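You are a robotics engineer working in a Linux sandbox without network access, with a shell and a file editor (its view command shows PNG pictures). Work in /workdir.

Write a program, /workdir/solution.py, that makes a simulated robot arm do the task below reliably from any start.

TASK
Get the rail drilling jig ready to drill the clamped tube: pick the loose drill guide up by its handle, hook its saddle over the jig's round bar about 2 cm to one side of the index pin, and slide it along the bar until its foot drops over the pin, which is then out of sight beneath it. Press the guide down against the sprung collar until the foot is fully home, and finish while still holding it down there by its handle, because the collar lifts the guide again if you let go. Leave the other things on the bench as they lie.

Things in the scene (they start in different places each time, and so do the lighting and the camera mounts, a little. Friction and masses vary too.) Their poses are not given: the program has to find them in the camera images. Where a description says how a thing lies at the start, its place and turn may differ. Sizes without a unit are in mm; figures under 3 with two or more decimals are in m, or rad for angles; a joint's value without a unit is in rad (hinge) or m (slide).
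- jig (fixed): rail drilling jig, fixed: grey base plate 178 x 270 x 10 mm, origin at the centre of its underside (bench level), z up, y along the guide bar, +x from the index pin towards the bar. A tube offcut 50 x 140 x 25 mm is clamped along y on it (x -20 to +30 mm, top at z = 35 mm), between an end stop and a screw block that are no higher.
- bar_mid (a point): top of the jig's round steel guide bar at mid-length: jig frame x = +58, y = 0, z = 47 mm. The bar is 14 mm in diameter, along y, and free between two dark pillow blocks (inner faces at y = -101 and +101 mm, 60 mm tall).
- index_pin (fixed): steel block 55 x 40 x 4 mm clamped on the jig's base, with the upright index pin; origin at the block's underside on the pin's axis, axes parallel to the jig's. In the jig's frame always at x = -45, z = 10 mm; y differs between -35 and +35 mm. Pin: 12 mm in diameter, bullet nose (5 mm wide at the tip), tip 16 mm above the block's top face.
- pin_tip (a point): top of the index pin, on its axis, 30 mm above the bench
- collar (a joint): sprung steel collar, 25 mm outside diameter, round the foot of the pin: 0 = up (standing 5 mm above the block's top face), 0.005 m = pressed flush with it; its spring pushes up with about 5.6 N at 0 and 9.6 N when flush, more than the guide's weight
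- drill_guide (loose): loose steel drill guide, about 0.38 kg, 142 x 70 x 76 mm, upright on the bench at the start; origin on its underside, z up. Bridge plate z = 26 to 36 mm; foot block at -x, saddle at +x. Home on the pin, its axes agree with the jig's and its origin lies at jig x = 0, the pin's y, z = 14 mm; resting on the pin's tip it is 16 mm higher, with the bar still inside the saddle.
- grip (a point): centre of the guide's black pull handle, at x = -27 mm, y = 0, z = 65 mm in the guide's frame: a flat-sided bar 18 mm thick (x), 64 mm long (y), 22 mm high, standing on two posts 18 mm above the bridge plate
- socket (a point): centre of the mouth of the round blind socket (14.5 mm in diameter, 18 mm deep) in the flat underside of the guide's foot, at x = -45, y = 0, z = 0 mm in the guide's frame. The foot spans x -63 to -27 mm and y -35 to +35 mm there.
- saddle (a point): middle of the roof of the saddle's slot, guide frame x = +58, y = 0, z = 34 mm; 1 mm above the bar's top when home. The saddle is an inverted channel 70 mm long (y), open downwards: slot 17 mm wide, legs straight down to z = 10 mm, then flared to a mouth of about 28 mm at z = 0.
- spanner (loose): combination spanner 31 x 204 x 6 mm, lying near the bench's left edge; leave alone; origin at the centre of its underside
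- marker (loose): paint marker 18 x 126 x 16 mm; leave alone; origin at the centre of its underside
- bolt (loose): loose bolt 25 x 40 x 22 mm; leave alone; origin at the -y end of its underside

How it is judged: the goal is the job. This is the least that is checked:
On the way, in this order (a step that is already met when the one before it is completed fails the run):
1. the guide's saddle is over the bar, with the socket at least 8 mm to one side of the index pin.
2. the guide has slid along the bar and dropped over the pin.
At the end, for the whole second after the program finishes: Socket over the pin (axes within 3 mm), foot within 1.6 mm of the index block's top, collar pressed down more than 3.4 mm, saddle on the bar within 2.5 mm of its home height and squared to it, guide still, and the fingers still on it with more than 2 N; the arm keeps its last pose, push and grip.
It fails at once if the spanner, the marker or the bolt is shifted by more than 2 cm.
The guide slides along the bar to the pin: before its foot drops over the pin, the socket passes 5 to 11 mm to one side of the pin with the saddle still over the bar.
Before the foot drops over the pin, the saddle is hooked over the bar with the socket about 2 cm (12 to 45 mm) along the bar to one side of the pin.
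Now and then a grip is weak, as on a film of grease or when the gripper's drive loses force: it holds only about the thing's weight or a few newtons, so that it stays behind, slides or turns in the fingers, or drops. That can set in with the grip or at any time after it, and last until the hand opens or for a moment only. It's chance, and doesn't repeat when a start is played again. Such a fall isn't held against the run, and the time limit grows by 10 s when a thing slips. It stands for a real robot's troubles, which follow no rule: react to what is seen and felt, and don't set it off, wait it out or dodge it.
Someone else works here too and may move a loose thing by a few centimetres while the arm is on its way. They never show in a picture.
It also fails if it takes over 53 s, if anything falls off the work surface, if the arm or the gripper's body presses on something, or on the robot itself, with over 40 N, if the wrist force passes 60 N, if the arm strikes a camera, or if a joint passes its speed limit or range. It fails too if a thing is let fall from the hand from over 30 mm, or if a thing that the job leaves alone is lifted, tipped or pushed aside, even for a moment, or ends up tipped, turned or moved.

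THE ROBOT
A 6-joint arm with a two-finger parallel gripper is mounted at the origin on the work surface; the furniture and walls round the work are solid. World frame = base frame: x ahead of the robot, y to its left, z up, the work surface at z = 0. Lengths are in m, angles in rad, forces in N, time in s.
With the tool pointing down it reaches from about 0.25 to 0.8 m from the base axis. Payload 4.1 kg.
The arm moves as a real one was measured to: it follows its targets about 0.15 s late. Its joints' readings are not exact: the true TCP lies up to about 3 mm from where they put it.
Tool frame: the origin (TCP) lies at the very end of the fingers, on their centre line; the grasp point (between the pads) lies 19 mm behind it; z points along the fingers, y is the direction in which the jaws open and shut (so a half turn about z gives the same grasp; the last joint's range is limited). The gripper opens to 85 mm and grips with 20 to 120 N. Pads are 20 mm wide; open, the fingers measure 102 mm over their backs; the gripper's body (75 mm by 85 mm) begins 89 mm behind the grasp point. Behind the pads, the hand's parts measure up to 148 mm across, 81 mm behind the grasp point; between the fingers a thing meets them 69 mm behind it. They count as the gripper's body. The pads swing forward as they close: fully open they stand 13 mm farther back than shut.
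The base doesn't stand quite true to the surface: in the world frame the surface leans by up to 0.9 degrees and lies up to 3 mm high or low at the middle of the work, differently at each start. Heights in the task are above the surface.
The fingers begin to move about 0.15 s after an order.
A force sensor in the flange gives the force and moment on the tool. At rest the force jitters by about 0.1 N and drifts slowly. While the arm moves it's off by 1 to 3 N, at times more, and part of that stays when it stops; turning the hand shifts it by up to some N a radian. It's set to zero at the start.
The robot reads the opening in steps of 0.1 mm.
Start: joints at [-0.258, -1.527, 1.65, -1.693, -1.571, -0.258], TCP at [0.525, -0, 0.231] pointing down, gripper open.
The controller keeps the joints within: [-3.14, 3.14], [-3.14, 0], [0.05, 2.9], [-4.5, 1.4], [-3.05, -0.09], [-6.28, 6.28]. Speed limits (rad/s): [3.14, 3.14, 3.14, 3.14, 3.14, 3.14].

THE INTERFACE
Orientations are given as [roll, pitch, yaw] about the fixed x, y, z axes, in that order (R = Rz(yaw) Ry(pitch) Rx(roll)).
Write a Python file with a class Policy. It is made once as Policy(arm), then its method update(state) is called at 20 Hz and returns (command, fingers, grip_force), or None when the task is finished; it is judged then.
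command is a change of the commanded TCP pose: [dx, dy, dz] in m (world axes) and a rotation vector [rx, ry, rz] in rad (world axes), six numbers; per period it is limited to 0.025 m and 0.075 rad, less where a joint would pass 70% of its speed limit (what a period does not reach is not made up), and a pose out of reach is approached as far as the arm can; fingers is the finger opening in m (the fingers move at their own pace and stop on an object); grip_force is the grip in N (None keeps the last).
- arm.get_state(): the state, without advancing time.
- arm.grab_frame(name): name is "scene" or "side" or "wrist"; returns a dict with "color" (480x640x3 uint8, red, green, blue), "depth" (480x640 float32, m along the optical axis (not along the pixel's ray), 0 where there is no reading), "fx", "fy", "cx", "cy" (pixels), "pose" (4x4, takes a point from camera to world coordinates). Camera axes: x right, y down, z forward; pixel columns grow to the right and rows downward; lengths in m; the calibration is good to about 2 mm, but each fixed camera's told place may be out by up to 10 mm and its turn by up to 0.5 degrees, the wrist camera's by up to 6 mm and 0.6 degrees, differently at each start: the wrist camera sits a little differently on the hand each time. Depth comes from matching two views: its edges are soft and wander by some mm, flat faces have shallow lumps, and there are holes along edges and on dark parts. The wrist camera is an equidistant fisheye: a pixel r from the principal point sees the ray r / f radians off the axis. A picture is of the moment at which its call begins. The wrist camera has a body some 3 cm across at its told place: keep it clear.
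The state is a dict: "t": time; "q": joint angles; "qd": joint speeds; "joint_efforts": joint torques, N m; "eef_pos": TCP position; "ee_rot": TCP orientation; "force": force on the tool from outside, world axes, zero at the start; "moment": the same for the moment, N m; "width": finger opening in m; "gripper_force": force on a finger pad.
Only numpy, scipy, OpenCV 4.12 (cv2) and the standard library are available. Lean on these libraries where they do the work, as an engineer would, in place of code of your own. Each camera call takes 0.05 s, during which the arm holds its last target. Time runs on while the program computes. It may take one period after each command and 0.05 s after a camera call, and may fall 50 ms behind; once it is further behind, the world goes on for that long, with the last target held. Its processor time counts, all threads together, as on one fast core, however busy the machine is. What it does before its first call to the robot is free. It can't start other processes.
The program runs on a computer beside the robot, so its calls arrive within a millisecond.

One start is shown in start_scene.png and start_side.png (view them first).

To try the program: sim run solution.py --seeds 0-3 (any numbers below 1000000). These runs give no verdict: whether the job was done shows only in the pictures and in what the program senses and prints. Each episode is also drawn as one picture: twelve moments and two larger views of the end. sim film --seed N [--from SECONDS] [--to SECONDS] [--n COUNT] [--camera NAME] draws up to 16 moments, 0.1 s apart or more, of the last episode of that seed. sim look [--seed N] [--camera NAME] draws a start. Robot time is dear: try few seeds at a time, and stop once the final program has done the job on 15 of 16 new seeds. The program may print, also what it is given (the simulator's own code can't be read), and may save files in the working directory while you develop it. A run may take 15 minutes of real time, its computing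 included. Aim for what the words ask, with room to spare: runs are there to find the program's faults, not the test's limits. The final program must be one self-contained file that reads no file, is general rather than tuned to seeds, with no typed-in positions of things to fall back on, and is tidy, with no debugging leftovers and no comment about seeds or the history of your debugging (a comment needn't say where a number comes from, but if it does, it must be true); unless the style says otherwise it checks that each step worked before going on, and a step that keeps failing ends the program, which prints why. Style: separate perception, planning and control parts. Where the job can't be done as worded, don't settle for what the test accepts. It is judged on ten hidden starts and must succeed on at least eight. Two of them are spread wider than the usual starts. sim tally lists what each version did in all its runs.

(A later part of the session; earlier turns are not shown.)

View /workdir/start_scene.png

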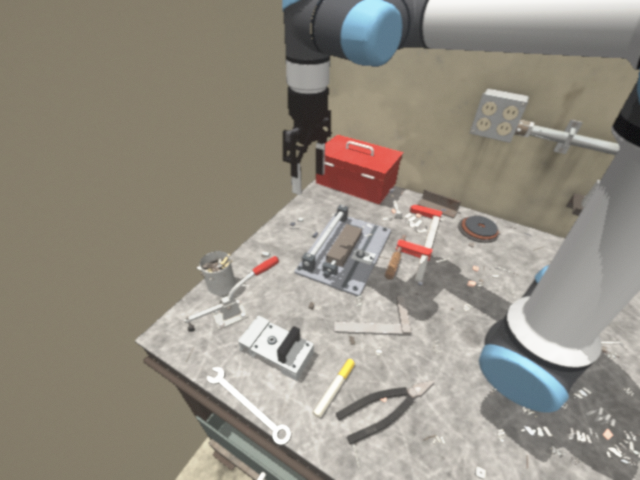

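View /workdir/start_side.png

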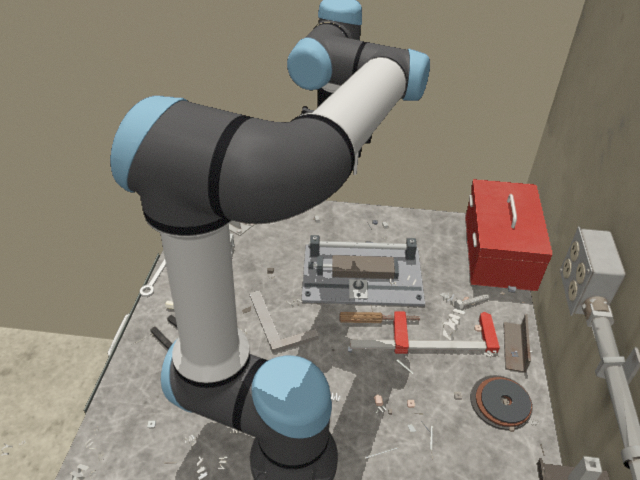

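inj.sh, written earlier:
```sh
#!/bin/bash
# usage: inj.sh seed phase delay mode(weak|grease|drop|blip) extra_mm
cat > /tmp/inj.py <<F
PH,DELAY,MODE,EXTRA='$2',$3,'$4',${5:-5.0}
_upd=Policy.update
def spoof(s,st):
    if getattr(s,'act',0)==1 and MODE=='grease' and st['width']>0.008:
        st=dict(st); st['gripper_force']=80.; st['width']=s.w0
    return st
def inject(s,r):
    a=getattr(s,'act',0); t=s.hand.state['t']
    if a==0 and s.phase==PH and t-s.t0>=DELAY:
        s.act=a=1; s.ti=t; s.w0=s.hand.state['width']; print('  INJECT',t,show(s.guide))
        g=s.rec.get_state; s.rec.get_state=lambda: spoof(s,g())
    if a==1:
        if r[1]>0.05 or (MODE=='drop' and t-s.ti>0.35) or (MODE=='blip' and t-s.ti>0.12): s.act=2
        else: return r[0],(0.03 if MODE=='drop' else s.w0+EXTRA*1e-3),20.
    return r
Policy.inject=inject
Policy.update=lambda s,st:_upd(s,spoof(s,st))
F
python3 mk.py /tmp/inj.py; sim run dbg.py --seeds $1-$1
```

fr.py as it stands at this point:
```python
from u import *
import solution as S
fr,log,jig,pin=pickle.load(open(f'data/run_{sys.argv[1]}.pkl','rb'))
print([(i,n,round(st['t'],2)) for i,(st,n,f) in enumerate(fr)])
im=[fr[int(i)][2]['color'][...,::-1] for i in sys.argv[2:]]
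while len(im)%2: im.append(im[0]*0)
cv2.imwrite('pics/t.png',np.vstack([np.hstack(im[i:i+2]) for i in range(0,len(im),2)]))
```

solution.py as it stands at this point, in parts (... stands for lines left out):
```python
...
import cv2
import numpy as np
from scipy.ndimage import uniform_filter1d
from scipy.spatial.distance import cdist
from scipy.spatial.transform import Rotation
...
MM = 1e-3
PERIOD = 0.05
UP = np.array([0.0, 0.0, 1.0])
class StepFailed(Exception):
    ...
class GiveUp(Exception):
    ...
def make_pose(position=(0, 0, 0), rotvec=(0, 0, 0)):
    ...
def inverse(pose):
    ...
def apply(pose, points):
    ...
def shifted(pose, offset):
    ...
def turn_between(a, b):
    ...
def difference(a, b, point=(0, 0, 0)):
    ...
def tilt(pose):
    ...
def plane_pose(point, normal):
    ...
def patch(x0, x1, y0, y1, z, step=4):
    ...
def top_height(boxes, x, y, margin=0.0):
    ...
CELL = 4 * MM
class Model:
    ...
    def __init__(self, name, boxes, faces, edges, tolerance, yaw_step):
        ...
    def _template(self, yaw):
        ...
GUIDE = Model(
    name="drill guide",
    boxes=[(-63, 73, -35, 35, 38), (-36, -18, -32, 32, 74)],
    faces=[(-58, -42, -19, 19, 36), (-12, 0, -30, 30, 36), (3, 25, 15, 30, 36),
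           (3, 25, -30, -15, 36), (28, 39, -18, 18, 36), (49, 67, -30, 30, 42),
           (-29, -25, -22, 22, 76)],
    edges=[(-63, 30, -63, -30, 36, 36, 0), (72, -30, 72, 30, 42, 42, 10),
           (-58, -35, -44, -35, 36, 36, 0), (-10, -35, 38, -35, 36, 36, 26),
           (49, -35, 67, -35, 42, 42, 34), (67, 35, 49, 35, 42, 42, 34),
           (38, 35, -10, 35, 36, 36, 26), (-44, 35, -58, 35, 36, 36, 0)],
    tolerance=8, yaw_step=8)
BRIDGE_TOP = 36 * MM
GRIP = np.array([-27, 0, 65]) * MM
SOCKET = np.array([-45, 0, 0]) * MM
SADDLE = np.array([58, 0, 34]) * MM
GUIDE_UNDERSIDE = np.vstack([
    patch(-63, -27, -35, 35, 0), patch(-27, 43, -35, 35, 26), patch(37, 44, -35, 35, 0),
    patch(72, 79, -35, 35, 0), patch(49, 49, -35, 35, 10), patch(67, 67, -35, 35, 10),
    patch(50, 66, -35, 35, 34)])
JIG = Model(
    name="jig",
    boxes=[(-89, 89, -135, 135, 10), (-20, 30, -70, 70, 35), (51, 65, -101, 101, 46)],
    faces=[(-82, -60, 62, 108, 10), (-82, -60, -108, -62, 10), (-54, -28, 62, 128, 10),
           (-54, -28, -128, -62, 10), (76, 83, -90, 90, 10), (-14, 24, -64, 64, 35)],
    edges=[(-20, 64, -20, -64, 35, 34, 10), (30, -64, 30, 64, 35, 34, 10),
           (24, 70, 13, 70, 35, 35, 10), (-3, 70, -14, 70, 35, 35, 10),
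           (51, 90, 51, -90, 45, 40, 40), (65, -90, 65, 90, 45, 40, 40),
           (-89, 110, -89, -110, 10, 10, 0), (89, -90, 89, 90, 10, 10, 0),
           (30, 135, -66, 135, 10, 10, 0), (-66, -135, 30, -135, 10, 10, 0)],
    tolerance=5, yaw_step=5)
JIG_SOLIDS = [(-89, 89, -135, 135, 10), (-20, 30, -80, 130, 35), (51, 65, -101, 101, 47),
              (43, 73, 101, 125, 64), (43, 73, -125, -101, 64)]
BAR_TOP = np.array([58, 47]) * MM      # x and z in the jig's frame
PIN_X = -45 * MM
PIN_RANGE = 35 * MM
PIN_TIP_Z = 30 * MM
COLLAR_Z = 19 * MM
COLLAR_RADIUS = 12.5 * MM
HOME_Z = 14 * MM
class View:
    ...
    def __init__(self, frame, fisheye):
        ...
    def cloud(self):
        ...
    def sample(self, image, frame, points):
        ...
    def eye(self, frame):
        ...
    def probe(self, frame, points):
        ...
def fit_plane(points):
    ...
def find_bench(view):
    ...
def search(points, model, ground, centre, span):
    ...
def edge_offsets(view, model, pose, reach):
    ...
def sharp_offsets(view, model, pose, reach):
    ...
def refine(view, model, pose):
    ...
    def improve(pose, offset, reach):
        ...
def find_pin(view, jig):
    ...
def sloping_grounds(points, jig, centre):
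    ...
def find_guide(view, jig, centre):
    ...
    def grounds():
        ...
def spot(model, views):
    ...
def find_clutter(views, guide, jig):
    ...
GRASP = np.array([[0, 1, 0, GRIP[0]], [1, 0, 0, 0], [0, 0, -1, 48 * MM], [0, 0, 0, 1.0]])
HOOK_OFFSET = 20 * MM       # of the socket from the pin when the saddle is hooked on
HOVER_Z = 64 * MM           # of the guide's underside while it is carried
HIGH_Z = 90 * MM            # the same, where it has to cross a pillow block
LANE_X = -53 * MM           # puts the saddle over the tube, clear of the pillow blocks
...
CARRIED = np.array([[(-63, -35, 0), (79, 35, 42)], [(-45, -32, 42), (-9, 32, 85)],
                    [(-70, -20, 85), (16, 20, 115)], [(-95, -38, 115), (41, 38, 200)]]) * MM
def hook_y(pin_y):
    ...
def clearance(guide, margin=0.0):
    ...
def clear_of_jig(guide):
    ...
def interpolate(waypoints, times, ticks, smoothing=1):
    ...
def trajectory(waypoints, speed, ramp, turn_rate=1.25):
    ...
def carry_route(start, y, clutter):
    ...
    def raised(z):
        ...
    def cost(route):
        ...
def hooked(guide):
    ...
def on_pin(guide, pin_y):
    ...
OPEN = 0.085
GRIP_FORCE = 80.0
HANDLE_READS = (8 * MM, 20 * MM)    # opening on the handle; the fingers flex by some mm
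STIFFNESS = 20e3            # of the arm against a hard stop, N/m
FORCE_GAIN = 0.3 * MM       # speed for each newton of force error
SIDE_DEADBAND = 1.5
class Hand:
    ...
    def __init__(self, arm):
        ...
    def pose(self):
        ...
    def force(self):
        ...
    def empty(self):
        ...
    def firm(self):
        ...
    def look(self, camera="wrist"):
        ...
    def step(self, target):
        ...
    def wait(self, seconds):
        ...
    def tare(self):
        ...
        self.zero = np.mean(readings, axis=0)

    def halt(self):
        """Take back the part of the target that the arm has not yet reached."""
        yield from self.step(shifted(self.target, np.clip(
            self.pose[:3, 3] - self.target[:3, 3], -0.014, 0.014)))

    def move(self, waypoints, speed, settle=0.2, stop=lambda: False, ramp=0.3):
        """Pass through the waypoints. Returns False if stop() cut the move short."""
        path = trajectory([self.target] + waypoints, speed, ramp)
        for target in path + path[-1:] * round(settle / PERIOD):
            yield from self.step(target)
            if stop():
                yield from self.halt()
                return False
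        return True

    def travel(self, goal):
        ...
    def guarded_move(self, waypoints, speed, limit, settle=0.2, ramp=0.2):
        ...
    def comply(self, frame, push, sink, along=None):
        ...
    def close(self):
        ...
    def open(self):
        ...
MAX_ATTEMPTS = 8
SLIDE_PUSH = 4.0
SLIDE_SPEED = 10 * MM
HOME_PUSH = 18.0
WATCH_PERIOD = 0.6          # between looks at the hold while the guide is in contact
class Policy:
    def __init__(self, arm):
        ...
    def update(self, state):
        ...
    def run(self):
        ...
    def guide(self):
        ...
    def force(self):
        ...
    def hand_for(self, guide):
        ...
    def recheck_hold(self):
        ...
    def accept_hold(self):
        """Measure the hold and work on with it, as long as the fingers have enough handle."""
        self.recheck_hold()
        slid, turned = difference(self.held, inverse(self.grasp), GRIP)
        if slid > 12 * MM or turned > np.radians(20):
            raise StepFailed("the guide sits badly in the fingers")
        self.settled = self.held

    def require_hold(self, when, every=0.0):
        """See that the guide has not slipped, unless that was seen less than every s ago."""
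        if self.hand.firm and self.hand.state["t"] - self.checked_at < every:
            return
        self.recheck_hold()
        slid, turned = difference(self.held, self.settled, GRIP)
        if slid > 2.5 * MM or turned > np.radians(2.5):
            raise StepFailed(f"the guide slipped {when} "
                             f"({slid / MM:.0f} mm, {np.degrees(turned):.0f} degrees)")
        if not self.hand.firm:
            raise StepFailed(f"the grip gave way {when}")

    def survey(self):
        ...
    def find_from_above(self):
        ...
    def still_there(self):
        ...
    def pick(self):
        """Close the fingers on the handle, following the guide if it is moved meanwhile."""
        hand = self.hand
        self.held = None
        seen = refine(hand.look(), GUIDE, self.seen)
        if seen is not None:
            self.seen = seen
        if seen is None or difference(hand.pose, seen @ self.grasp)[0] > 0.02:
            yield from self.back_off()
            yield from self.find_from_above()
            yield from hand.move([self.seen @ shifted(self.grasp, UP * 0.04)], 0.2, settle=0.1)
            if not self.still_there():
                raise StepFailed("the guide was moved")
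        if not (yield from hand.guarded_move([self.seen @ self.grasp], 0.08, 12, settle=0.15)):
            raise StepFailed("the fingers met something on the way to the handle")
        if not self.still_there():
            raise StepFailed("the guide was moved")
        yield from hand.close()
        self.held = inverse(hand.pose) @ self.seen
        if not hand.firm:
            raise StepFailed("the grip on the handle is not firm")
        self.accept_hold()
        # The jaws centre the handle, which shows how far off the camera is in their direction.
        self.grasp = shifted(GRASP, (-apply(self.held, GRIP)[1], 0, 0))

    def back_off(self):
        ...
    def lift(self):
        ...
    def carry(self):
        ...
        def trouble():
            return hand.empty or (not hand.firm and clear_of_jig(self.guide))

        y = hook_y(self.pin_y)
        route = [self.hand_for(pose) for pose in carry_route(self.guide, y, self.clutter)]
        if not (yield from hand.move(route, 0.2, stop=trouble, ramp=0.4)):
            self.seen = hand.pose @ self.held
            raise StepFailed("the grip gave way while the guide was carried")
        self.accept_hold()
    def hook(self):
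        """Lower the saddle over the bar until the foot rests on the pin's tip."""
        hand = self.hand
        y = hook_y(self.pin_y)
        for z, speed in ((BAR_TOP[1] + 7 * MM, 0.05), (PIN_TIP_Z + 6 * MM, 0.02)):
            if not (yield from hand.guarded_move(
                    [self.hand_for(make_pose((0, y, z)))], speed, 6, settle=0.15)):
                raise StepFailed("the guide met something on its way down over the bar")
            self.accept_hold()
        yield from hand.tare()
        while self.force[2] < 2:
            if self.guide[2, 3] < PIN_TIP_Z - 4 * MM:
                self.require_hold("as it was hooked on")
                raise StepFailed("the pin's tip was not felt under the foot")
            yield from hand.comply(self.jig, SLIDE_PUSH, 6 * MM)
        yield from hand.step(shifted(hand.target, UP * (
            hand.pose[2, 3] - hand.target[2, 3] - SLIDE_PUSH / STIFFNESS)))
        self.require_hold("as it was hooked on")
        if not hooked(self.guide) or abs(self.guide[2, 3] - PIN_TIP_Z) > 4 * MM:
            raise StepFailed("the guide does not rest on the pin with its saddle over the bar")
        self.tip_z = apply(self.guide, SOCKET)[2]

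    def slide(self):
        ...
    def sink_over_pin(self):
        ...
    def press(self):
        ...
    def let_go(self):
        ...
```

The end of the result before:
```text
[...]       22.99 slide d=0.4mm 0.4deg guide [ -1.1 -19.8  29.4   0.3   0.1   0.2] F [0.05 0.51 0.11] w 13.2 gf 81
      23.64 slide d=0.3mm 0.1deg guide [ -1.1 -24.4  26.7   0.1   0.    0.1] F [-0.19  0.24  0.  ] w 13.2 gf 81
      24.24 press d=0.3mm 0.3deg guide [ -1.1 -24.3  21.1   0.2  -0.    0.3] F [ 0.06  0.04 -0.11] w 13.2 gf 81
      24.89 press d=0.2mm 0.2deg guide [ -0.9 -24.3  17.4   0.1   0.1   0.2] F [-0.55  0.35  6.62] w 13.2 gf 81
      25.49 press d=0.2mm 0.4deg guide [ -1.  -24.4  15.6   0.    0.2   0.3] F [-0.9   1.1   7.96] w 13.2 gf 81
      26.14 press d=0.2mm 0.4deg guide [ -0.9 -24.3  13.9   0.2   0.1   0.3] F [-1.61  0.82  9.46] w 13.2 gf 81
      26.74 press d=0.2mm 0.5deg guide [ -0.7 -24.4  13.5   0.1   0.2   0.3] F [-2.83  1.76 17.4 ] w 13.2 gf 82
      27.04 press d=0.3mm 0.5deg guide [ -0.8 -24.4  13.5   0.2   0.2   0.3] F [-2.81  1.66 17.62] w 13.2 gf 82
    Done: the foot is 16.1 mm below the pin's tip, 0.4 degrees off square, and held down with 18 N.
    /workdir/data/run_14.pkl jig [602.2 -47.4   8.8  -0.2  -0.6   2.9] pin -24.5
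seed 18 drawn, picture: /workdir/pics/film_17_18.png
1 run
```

```bash
cd /workdir; sim film --seed 17 --from 16.8 --to 19.0 --n 12 --camera wrist; sim tally; rm data/run_13.pkl; touch data/run_13.pkl
```

```text
picture: /workdir/pics/part_0_17.png
version 1, cap.py: 1 runs, on seeds 0; peak wrist force 2 N, highest fall 0 mm, largest shift of a thing to be left alone 0 mm
version 2, cap.py: 1 runs, on seeds 0; peak wrist force 23 N, highest fall 0 mm, largest shift of a thing to be left alone 0 mm
version 3, dbg.py: 1 runs, on seeds 0; peak wrist force 9 N, highest fall 0 mm, largest shift of a thing to be left alone 0 mm
version 4, dbg.py: 6 runs, on seeds 0-5; peak wrist force 16 N, highest fall 0 mm, largest shift of a thing to be left alone 0 mm
version 5, dbg.py: 1 runs, on seeds 6; peak wrist force 16 N, highest fall 37 mm, largest shift of a thing to be left alone 0 mm
version 6, dbg.py: 1 runs, on seeds 7; peak wrist force 14 N, highest fall 16 mm, largest shift of a thing to be left alone 0 mm
version 7, dbg.py: 1 runs, on seeds 8; peak wrist force 15 N, highest fall 11 mm, largest shift of a thing to be left alone 0 mm
version 8, dbg.py: 1 runs, on seeds 9; peak wrist force 15 N, highest fall 0 mm, largest shift of a thing to be left alone 0 mm
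version 9, dbg.py: 1 runs, on seeds 10; peak wrist force 15 N, highest fall 0 mm, largest shift of a thing to be left alone 0 mm
version 10, dbg.py: 1 runs, on seeds 11; peak wrist force 15 N, highest fall 0 mm, largest shift of a thing to be left alone 0 mm
version 11, dbg.py: 1 runs, on seeds 17; peak wrist force 14 N, highest fall 0 mm, largest shift of a thing to be left alone 0 mm
version 12, dbg.py: 1 runs, on seeds 18; peak wrist force 14 N, highest fall 0 mm, largest shift of a thing to be left alone 0 mm
The program as it stands hasn't run.
```

View /workdir/pics/part_0_17.png

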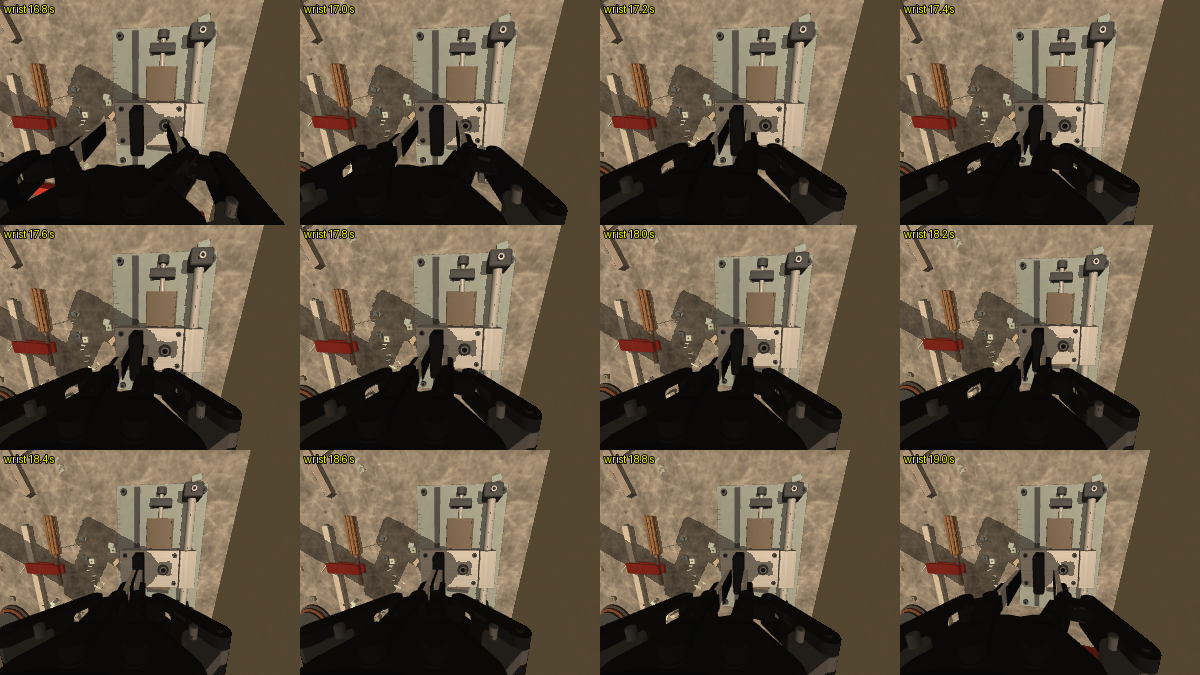

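```bash
cd /workdir; python3 - <<'E'
s=open('solution.py').read()
a='''        self.accept_hold()
        # The jaws'''
assert a in s
s=s.replace(a,'''        self.recheck_hold()
        self.settled = self.held
        # The jaws''')
a='''        yield from hand.step(shifted(hand.target, UP * (
            hand.pose[2, 3] - hand.target[2, 3] - SLIDE_PUSH / STIFFNESS)))
'''
assert a in s
s=s.replace(a,"        yield from hand.ease_to(SLIDE_PUSH)\n")
s=s.replace('''    def move(self''','''    def ease_to(self, push):
        """On touching down, leave the target only as far below the hand as the push needs."""
        yield from self.step(shifted(self.target, UP * (
            self.pose[2, 3] - self.target[2, 3] - push / STIFFNESS)))

    def move(self''')
open('solution.py','w').write(s)
E
python3 -m pyflakes solution.py 2>/dev/null; awk 'length>105' solution.py; sim run solution.py --seeds 100-103
```

```text
seed 100: ran (20.77 s, 0.77 s of it while the program computed)
  peaks (forces smoothed over 0.04 s; joint_speed as a share of its limit): {'wrist_N': 14.16, 'joint_speed': 0.44}
  printed:
    Done: the foot is 16.0 mm below the pin's tip, 0.1 degrees off square, and held down with 17 N.
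seed 101: ran (24.58 s, 0.78 s of it while the program computed)
  peaks (forces smoothed over 0.04 s; joint_speed as a share of its limit): {'wrist_N': 14.52, 'joint_speed': 0.42}
  printed:
    7.3 s: the guide slipped as it was lifted (3 mm, 0 degrees).
    Done: the foot is 16.2 mm below the pin's tip, 0.2 degrees off square, and held down with 18 N.
seed 102: ran (20.76 s, 0.86 s of it while the program computed)
  peaks (forces smoothed over 0.04 s; joint_speed as a share of its limit): {'wrist_N': 13.9, 'joint_speed': 0.45}; upsets: ['drill_guide was moved 26 mm at 3.5 s']
  printed:
    Done: the foot is 16.1 mm below the pin's tip, 0.2 degrees off square, and held down with 18 N.
seed 103: ran (26.45 s, 0.9 s of it while the program computed)
  peaks (forces smoothed over 0.04 s; joint_speed as a share of its limit): {'wrist_N': 15.39, 'joint_speed': 0.47}; upsets: ['drill_guide was moved 18 mm at 3.7 s']
  printed:
    8.0 s: the guide slipped as it was lifted (19 mm, 0 degrees).
    Done: the foot is 16.1 mm below the pin's tip, 0.2 degrees off square, and held down with 18 N.
seed 100 drawn, picture: /workdir/pics/film_21_100.png
seed 101 drawn, picture: /workdir/pics/film_21_101.png
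seed 102 drawn, picture: /workdir/pics/film_21_102.png
seed 103 drawn, picture: /workdir/pics/film_21_103.png
4 run
```

```bash
cd /workdir; sim run solution.py --seeds 104-109
```

```text
seed 104: ran (20.11 s, 0.86 s of it while the program computed)
  peaks (forces smoothed over 0.04 s; joint_speed as a share of its limit): {'wrist_N': 15.0, 'joint_speed': 0.46}
  printed:
    Done: the foot is 15.9 mm below the pin's tip, 0.1 degrees off square, and held down with 17 N.
seed 105: ran (21.31 s, 0.81 s of it while the program computed)
  peaks (forces smoothed over 0.04 s; joint_speed as a share of its limit): {'wrist_N': 13.9, 'joint_speed': 0.46}; upsets: ['drill_guide was moved 29 mm at 3.7 s']
  printed:
    Done: the foot is 15.9 mm below the pin's tip, 0.3 degrees off square, and held down with 17 N.
seed 106: ran (31.33 s, 0.98 s of it while the program computed)
  peaks (forces smoothed over 0.04 s; joint_speed as a share of its limit): {'wrist_N': 13.8, 'joint_speed': 0.45}
  printed:
    7.4 s: the guide slipped as it was lifted (19 mm, 0 degrees).
    12.8 s: the guide slipped as it was lifted (19 mm, 0 degrees).
    Done: the foot is 15.9 mm below the pin's tip, 0.2 degrees off square, and held down with 18 N.
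seed 107: ran (21.5 s, 0.8 s of it while the program computed)
  peaks (forces smoothed over 0.04 s; joint_speed as a share of its limit): {'wrist_N': 14.82, 'joint_speed': 0.5}
  printed:
    Done: the foot is 16.0 mm below the pin's tip, 0.2 degrees off square, and held down with 18 N.
seed 108: ran (20.23 s, 0.83 s of it while the program computed)
  peaks (forces smoothed over 0.04 s; joint_speed as a share of its limit): {'wrist_N': 15.01, 'joint_speed': 0.47}; upsets: ['drill_guide was moved 27 mm at 1.4 s']
  printed:
    Done: the foot is 16.0 mm below the pin's tip, 0.1 degrees off square, and held down with 18 N.
seed 109: ran (20.05 s, 0.85 s of it while the program computed)
  peaks (forces smoothed over 0.04 s; joint_speed as a share of its limit): {'wrist_N': 13.58, 'joint_speed': 0.48}
  printed:
    Done: the foot is 15.8 mm below the pin's tip, 0.2 degrees off square, and held down with 18 N.
seed 104 drawn, picture: /workdir/pics/film_27_104.png
seed 105 drawn, picture: /workdir/pics/film_27_105.png
seed 106 drawn, picture: /workdir/pics/film_27_106.png
seed 107 drawn, picture: /workdir/pics/film_27_107.png
seed 108 drawn, picture: /workdir/pics/film_27_108.png
seed 109 drawn, picture: /workdir/pics/film_27_109.png
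6 run
```

```bash
cd /workdir; sim run solution.py --seeds 110-115; sim tally | tail -2
```

```text
seed 110: ran (25.7 s, 0.95 s of it while the program computed)
  peaks (forces smoothed over 0.04 s; joint_speed as a share of its limit): {'wrist_N': 14.4, 'joint_speed': 0.42}
  printed:
    7.6 s: the guide slipped as it was lifted (20 mm, 0 degrees).
    Done: the foot is 16.0 mm below the pin's tip, 0.3 degrees off square, and held down with 18 N.
seed 111: ran (20.52 s, 0.87 s of it while the program computed)
  peaks (forces smoothed over 0.04 s; joint_speed as a share of its limit): {'wrist_N': 14.91, 'joint_speed': 0.42}
  printed:
    Done: the foot is 15.9 mm below the pin's tip, 0.3 degrees off square, and held down with 18 N.
seed 112: ran (21.04 s, 0.79 s of it while the program computed)
  peaks (forces smoothed over 0.04 s; joint_speed as a share of its limit): {'wrist_N': 14.86, 'joint_speed': 0.44}
  printed:
    Done: the foot is 15.8 mm below the pin's tip, 0.3 degrees off square, and held down with 18 N.
seed 113: ran (20.07 s, 0.92 s of it while the program computed)
  peaks (forces smoothed over 0.04 s; joint_speed as a share of its limit): {'wrist_N': 14.51, 'joint_speed': 0.44}
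  printed:
    Done: the foot is 15.7 mm below the pin's tip, 0.2 degrees off square, and held down with 18 N.
seed 114: ran (21.16 s, 0.76 s of it while the program computed)
  peaks (forces smoothed over 0.04 s; joint_speed as a share of its limit): {'wrist_N': 14.02, 'joint_speed': 0.49}
  printed:
    Done: the foot is 16.0 mm below the pin's tip, 0.3 degrees off square, and held down with 18 N.
seed 115: ran (20.68 s, 0.78 s of it while the program computed)
  peaks (forces smoothed over 0.04 s; joint_speed as a share of its limit): {'wrist_N': 15.22, 'joint_speed': 0.49}
  printed:
    Done: the foot is 16.0 mm below the pin's tip, 0.2 degrees off square, and held down with 17 N.
seed 110 drawn, picture: /workdir/pics/film_33_110.png
seed 111 drawn, picture: /workdir/pics/film_33_111.png
seed 112 drawn, picture: /workdir/pics/film_33_112.png
seed 113 drawn, picture: /workdir/pics/film_33_113.png
seed 114 drawn, picture: /workdir/pics/film_33_114.png
seed 115 drawn, picture: /workdir/pics/film_33_115.png
6 run
version 12, dbg.py: 1 runs, on seeds 18; peak wrist force 14 N, highest fall 0 mm, largest shift of a thing to be left alone 0 mm
version 13, solution.py as it stands: 16 runs, on seeds 100-115; peak wrist force 15 N, highest fall 0 mm, largest shift of a thing to be left alone 0 mm
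```

```bash
cd /workdir; python3 - <<'E'
import cv2,glob,numpy as np
ims=[]
for s in range(100,116):
    i=cv2.imread(glob.glob(f'pics/film_*_{s}.png')[0])[675+60:675+390,130:530].copy()
    cv2.putText(i,str(s),(5,25),0,.8,(0,255,255),2);ims.append(i)
cv2.imwrite('pics/t.png',np.vstack([np.hstack(ims[k:k+4]) for k in range(0,16,4)]))
E
grep -n -i -E "seed|debug|open\(|pickle" solution.py; wc -l solution.py; rm -rf data/run_* dbg.py __pycache__; mkdir -p dev; mv cap.py u.py v.py t1.py t2.py mk.py lg.py fr.py inj.sh data dev/; ls
```

View /workdir/pics/t.png

```text
627:    def open(self):
923:        yield from hand.open()
923 solution.py
dev
pics
solution.py
start_scene.png
start_side.png
```

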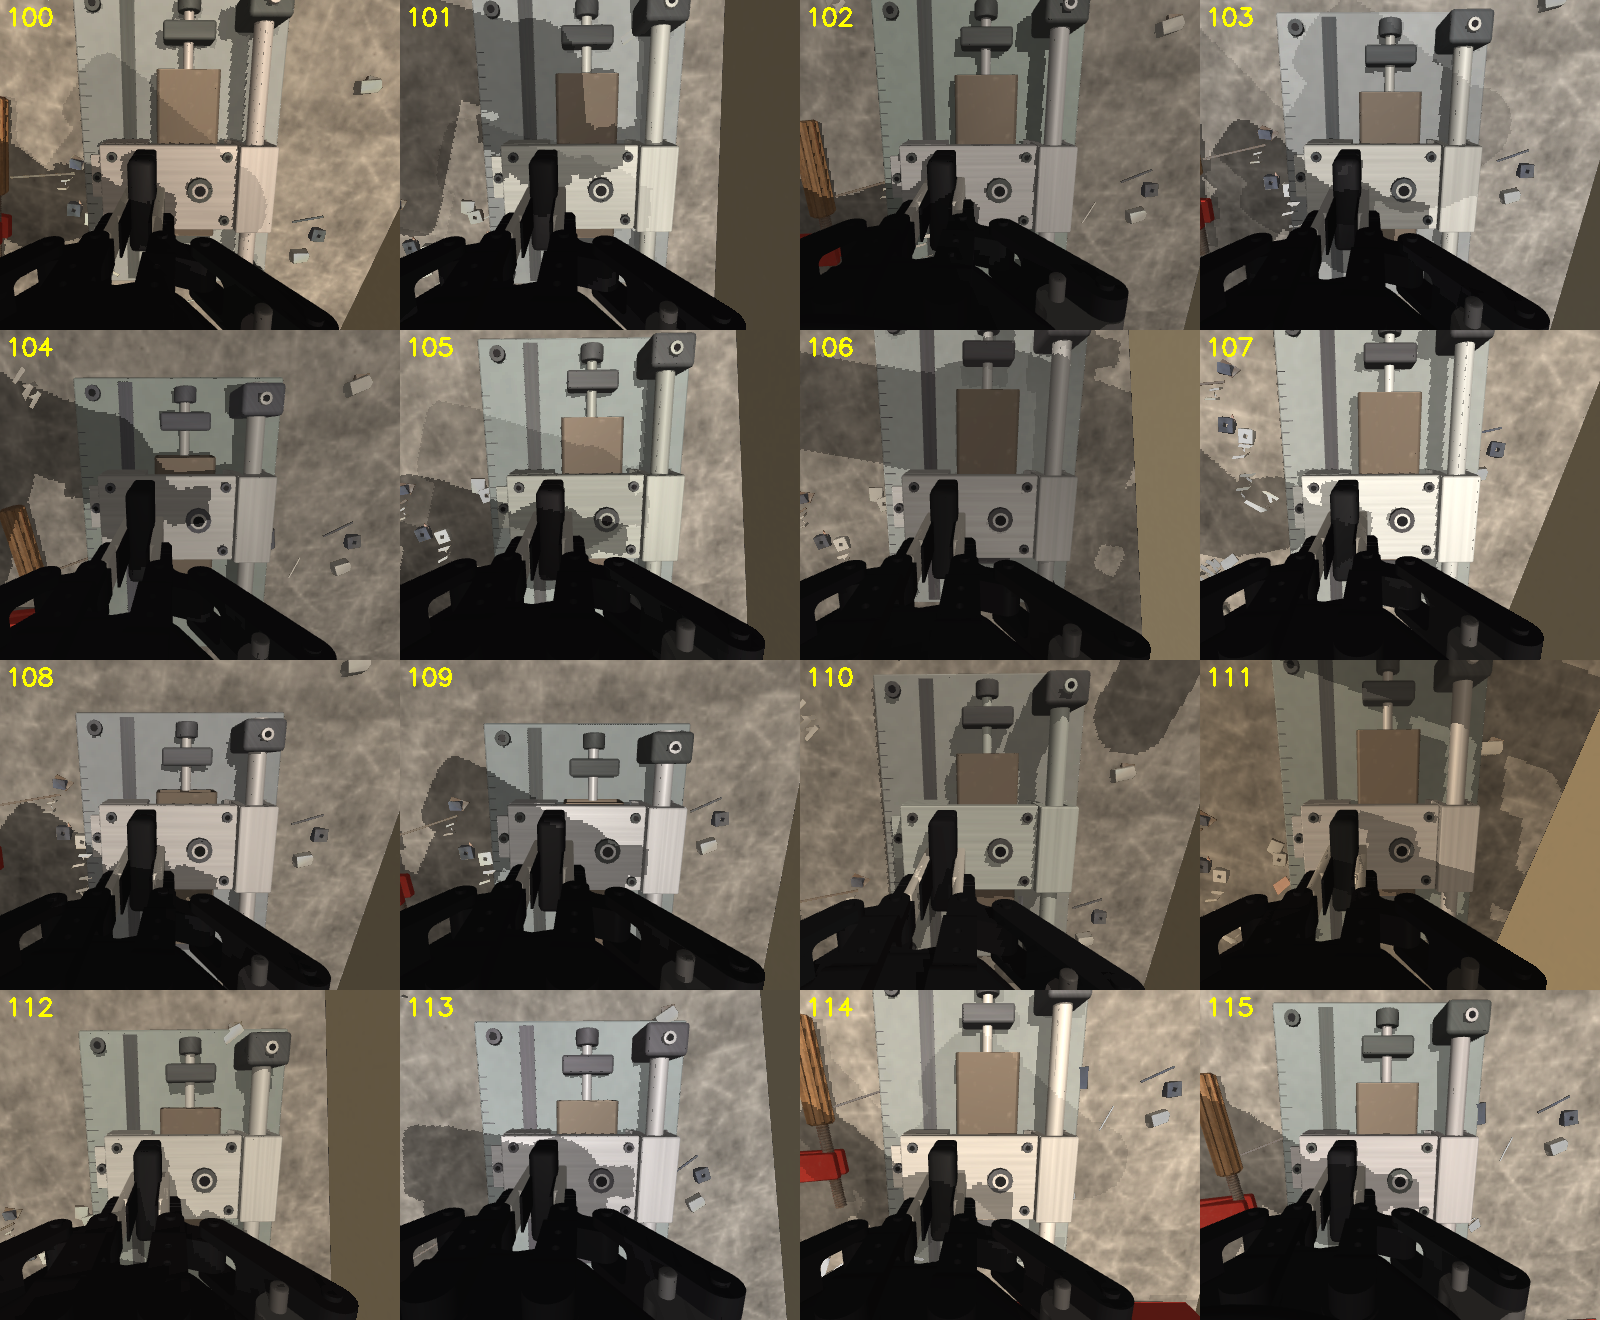

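```bash
cd /workdir; python3 - <<'E'
import re,collections
s=open('solution.py').read()
n=re.findall(r'^\s*def (\w+)',s,re.M)+re.findall(r'^([A-Z_]+) =',s,re.M)
print('dups',[k for k,v in collections.Counter(n).items() if v>1],'unused',[k for k in n if len(re.findall(r'\b'+k+r'\b',s))<2])
E
grep -n "^# ---" solution.py; sim tally | tail -1
```

```text
dups ['__init__', 'force'] unused ['update']
27:# ------------------------------------------------------------------ geometry
86:# ------------------------------------------------------------------ part models
171:# ------------------------------------------------------------------ perception
420:# ------------------------------------------------------------------ planning
512:# ------------------------------------------------------------------ control
635:# ------------------------------------------------------------------ the job
version 13, solution.py as it stands: 16 runs, on seeds 100-115; peak wrist force 15 N, highest fall 0 mm, largest shift of a thing to be left alone 0 mm
```

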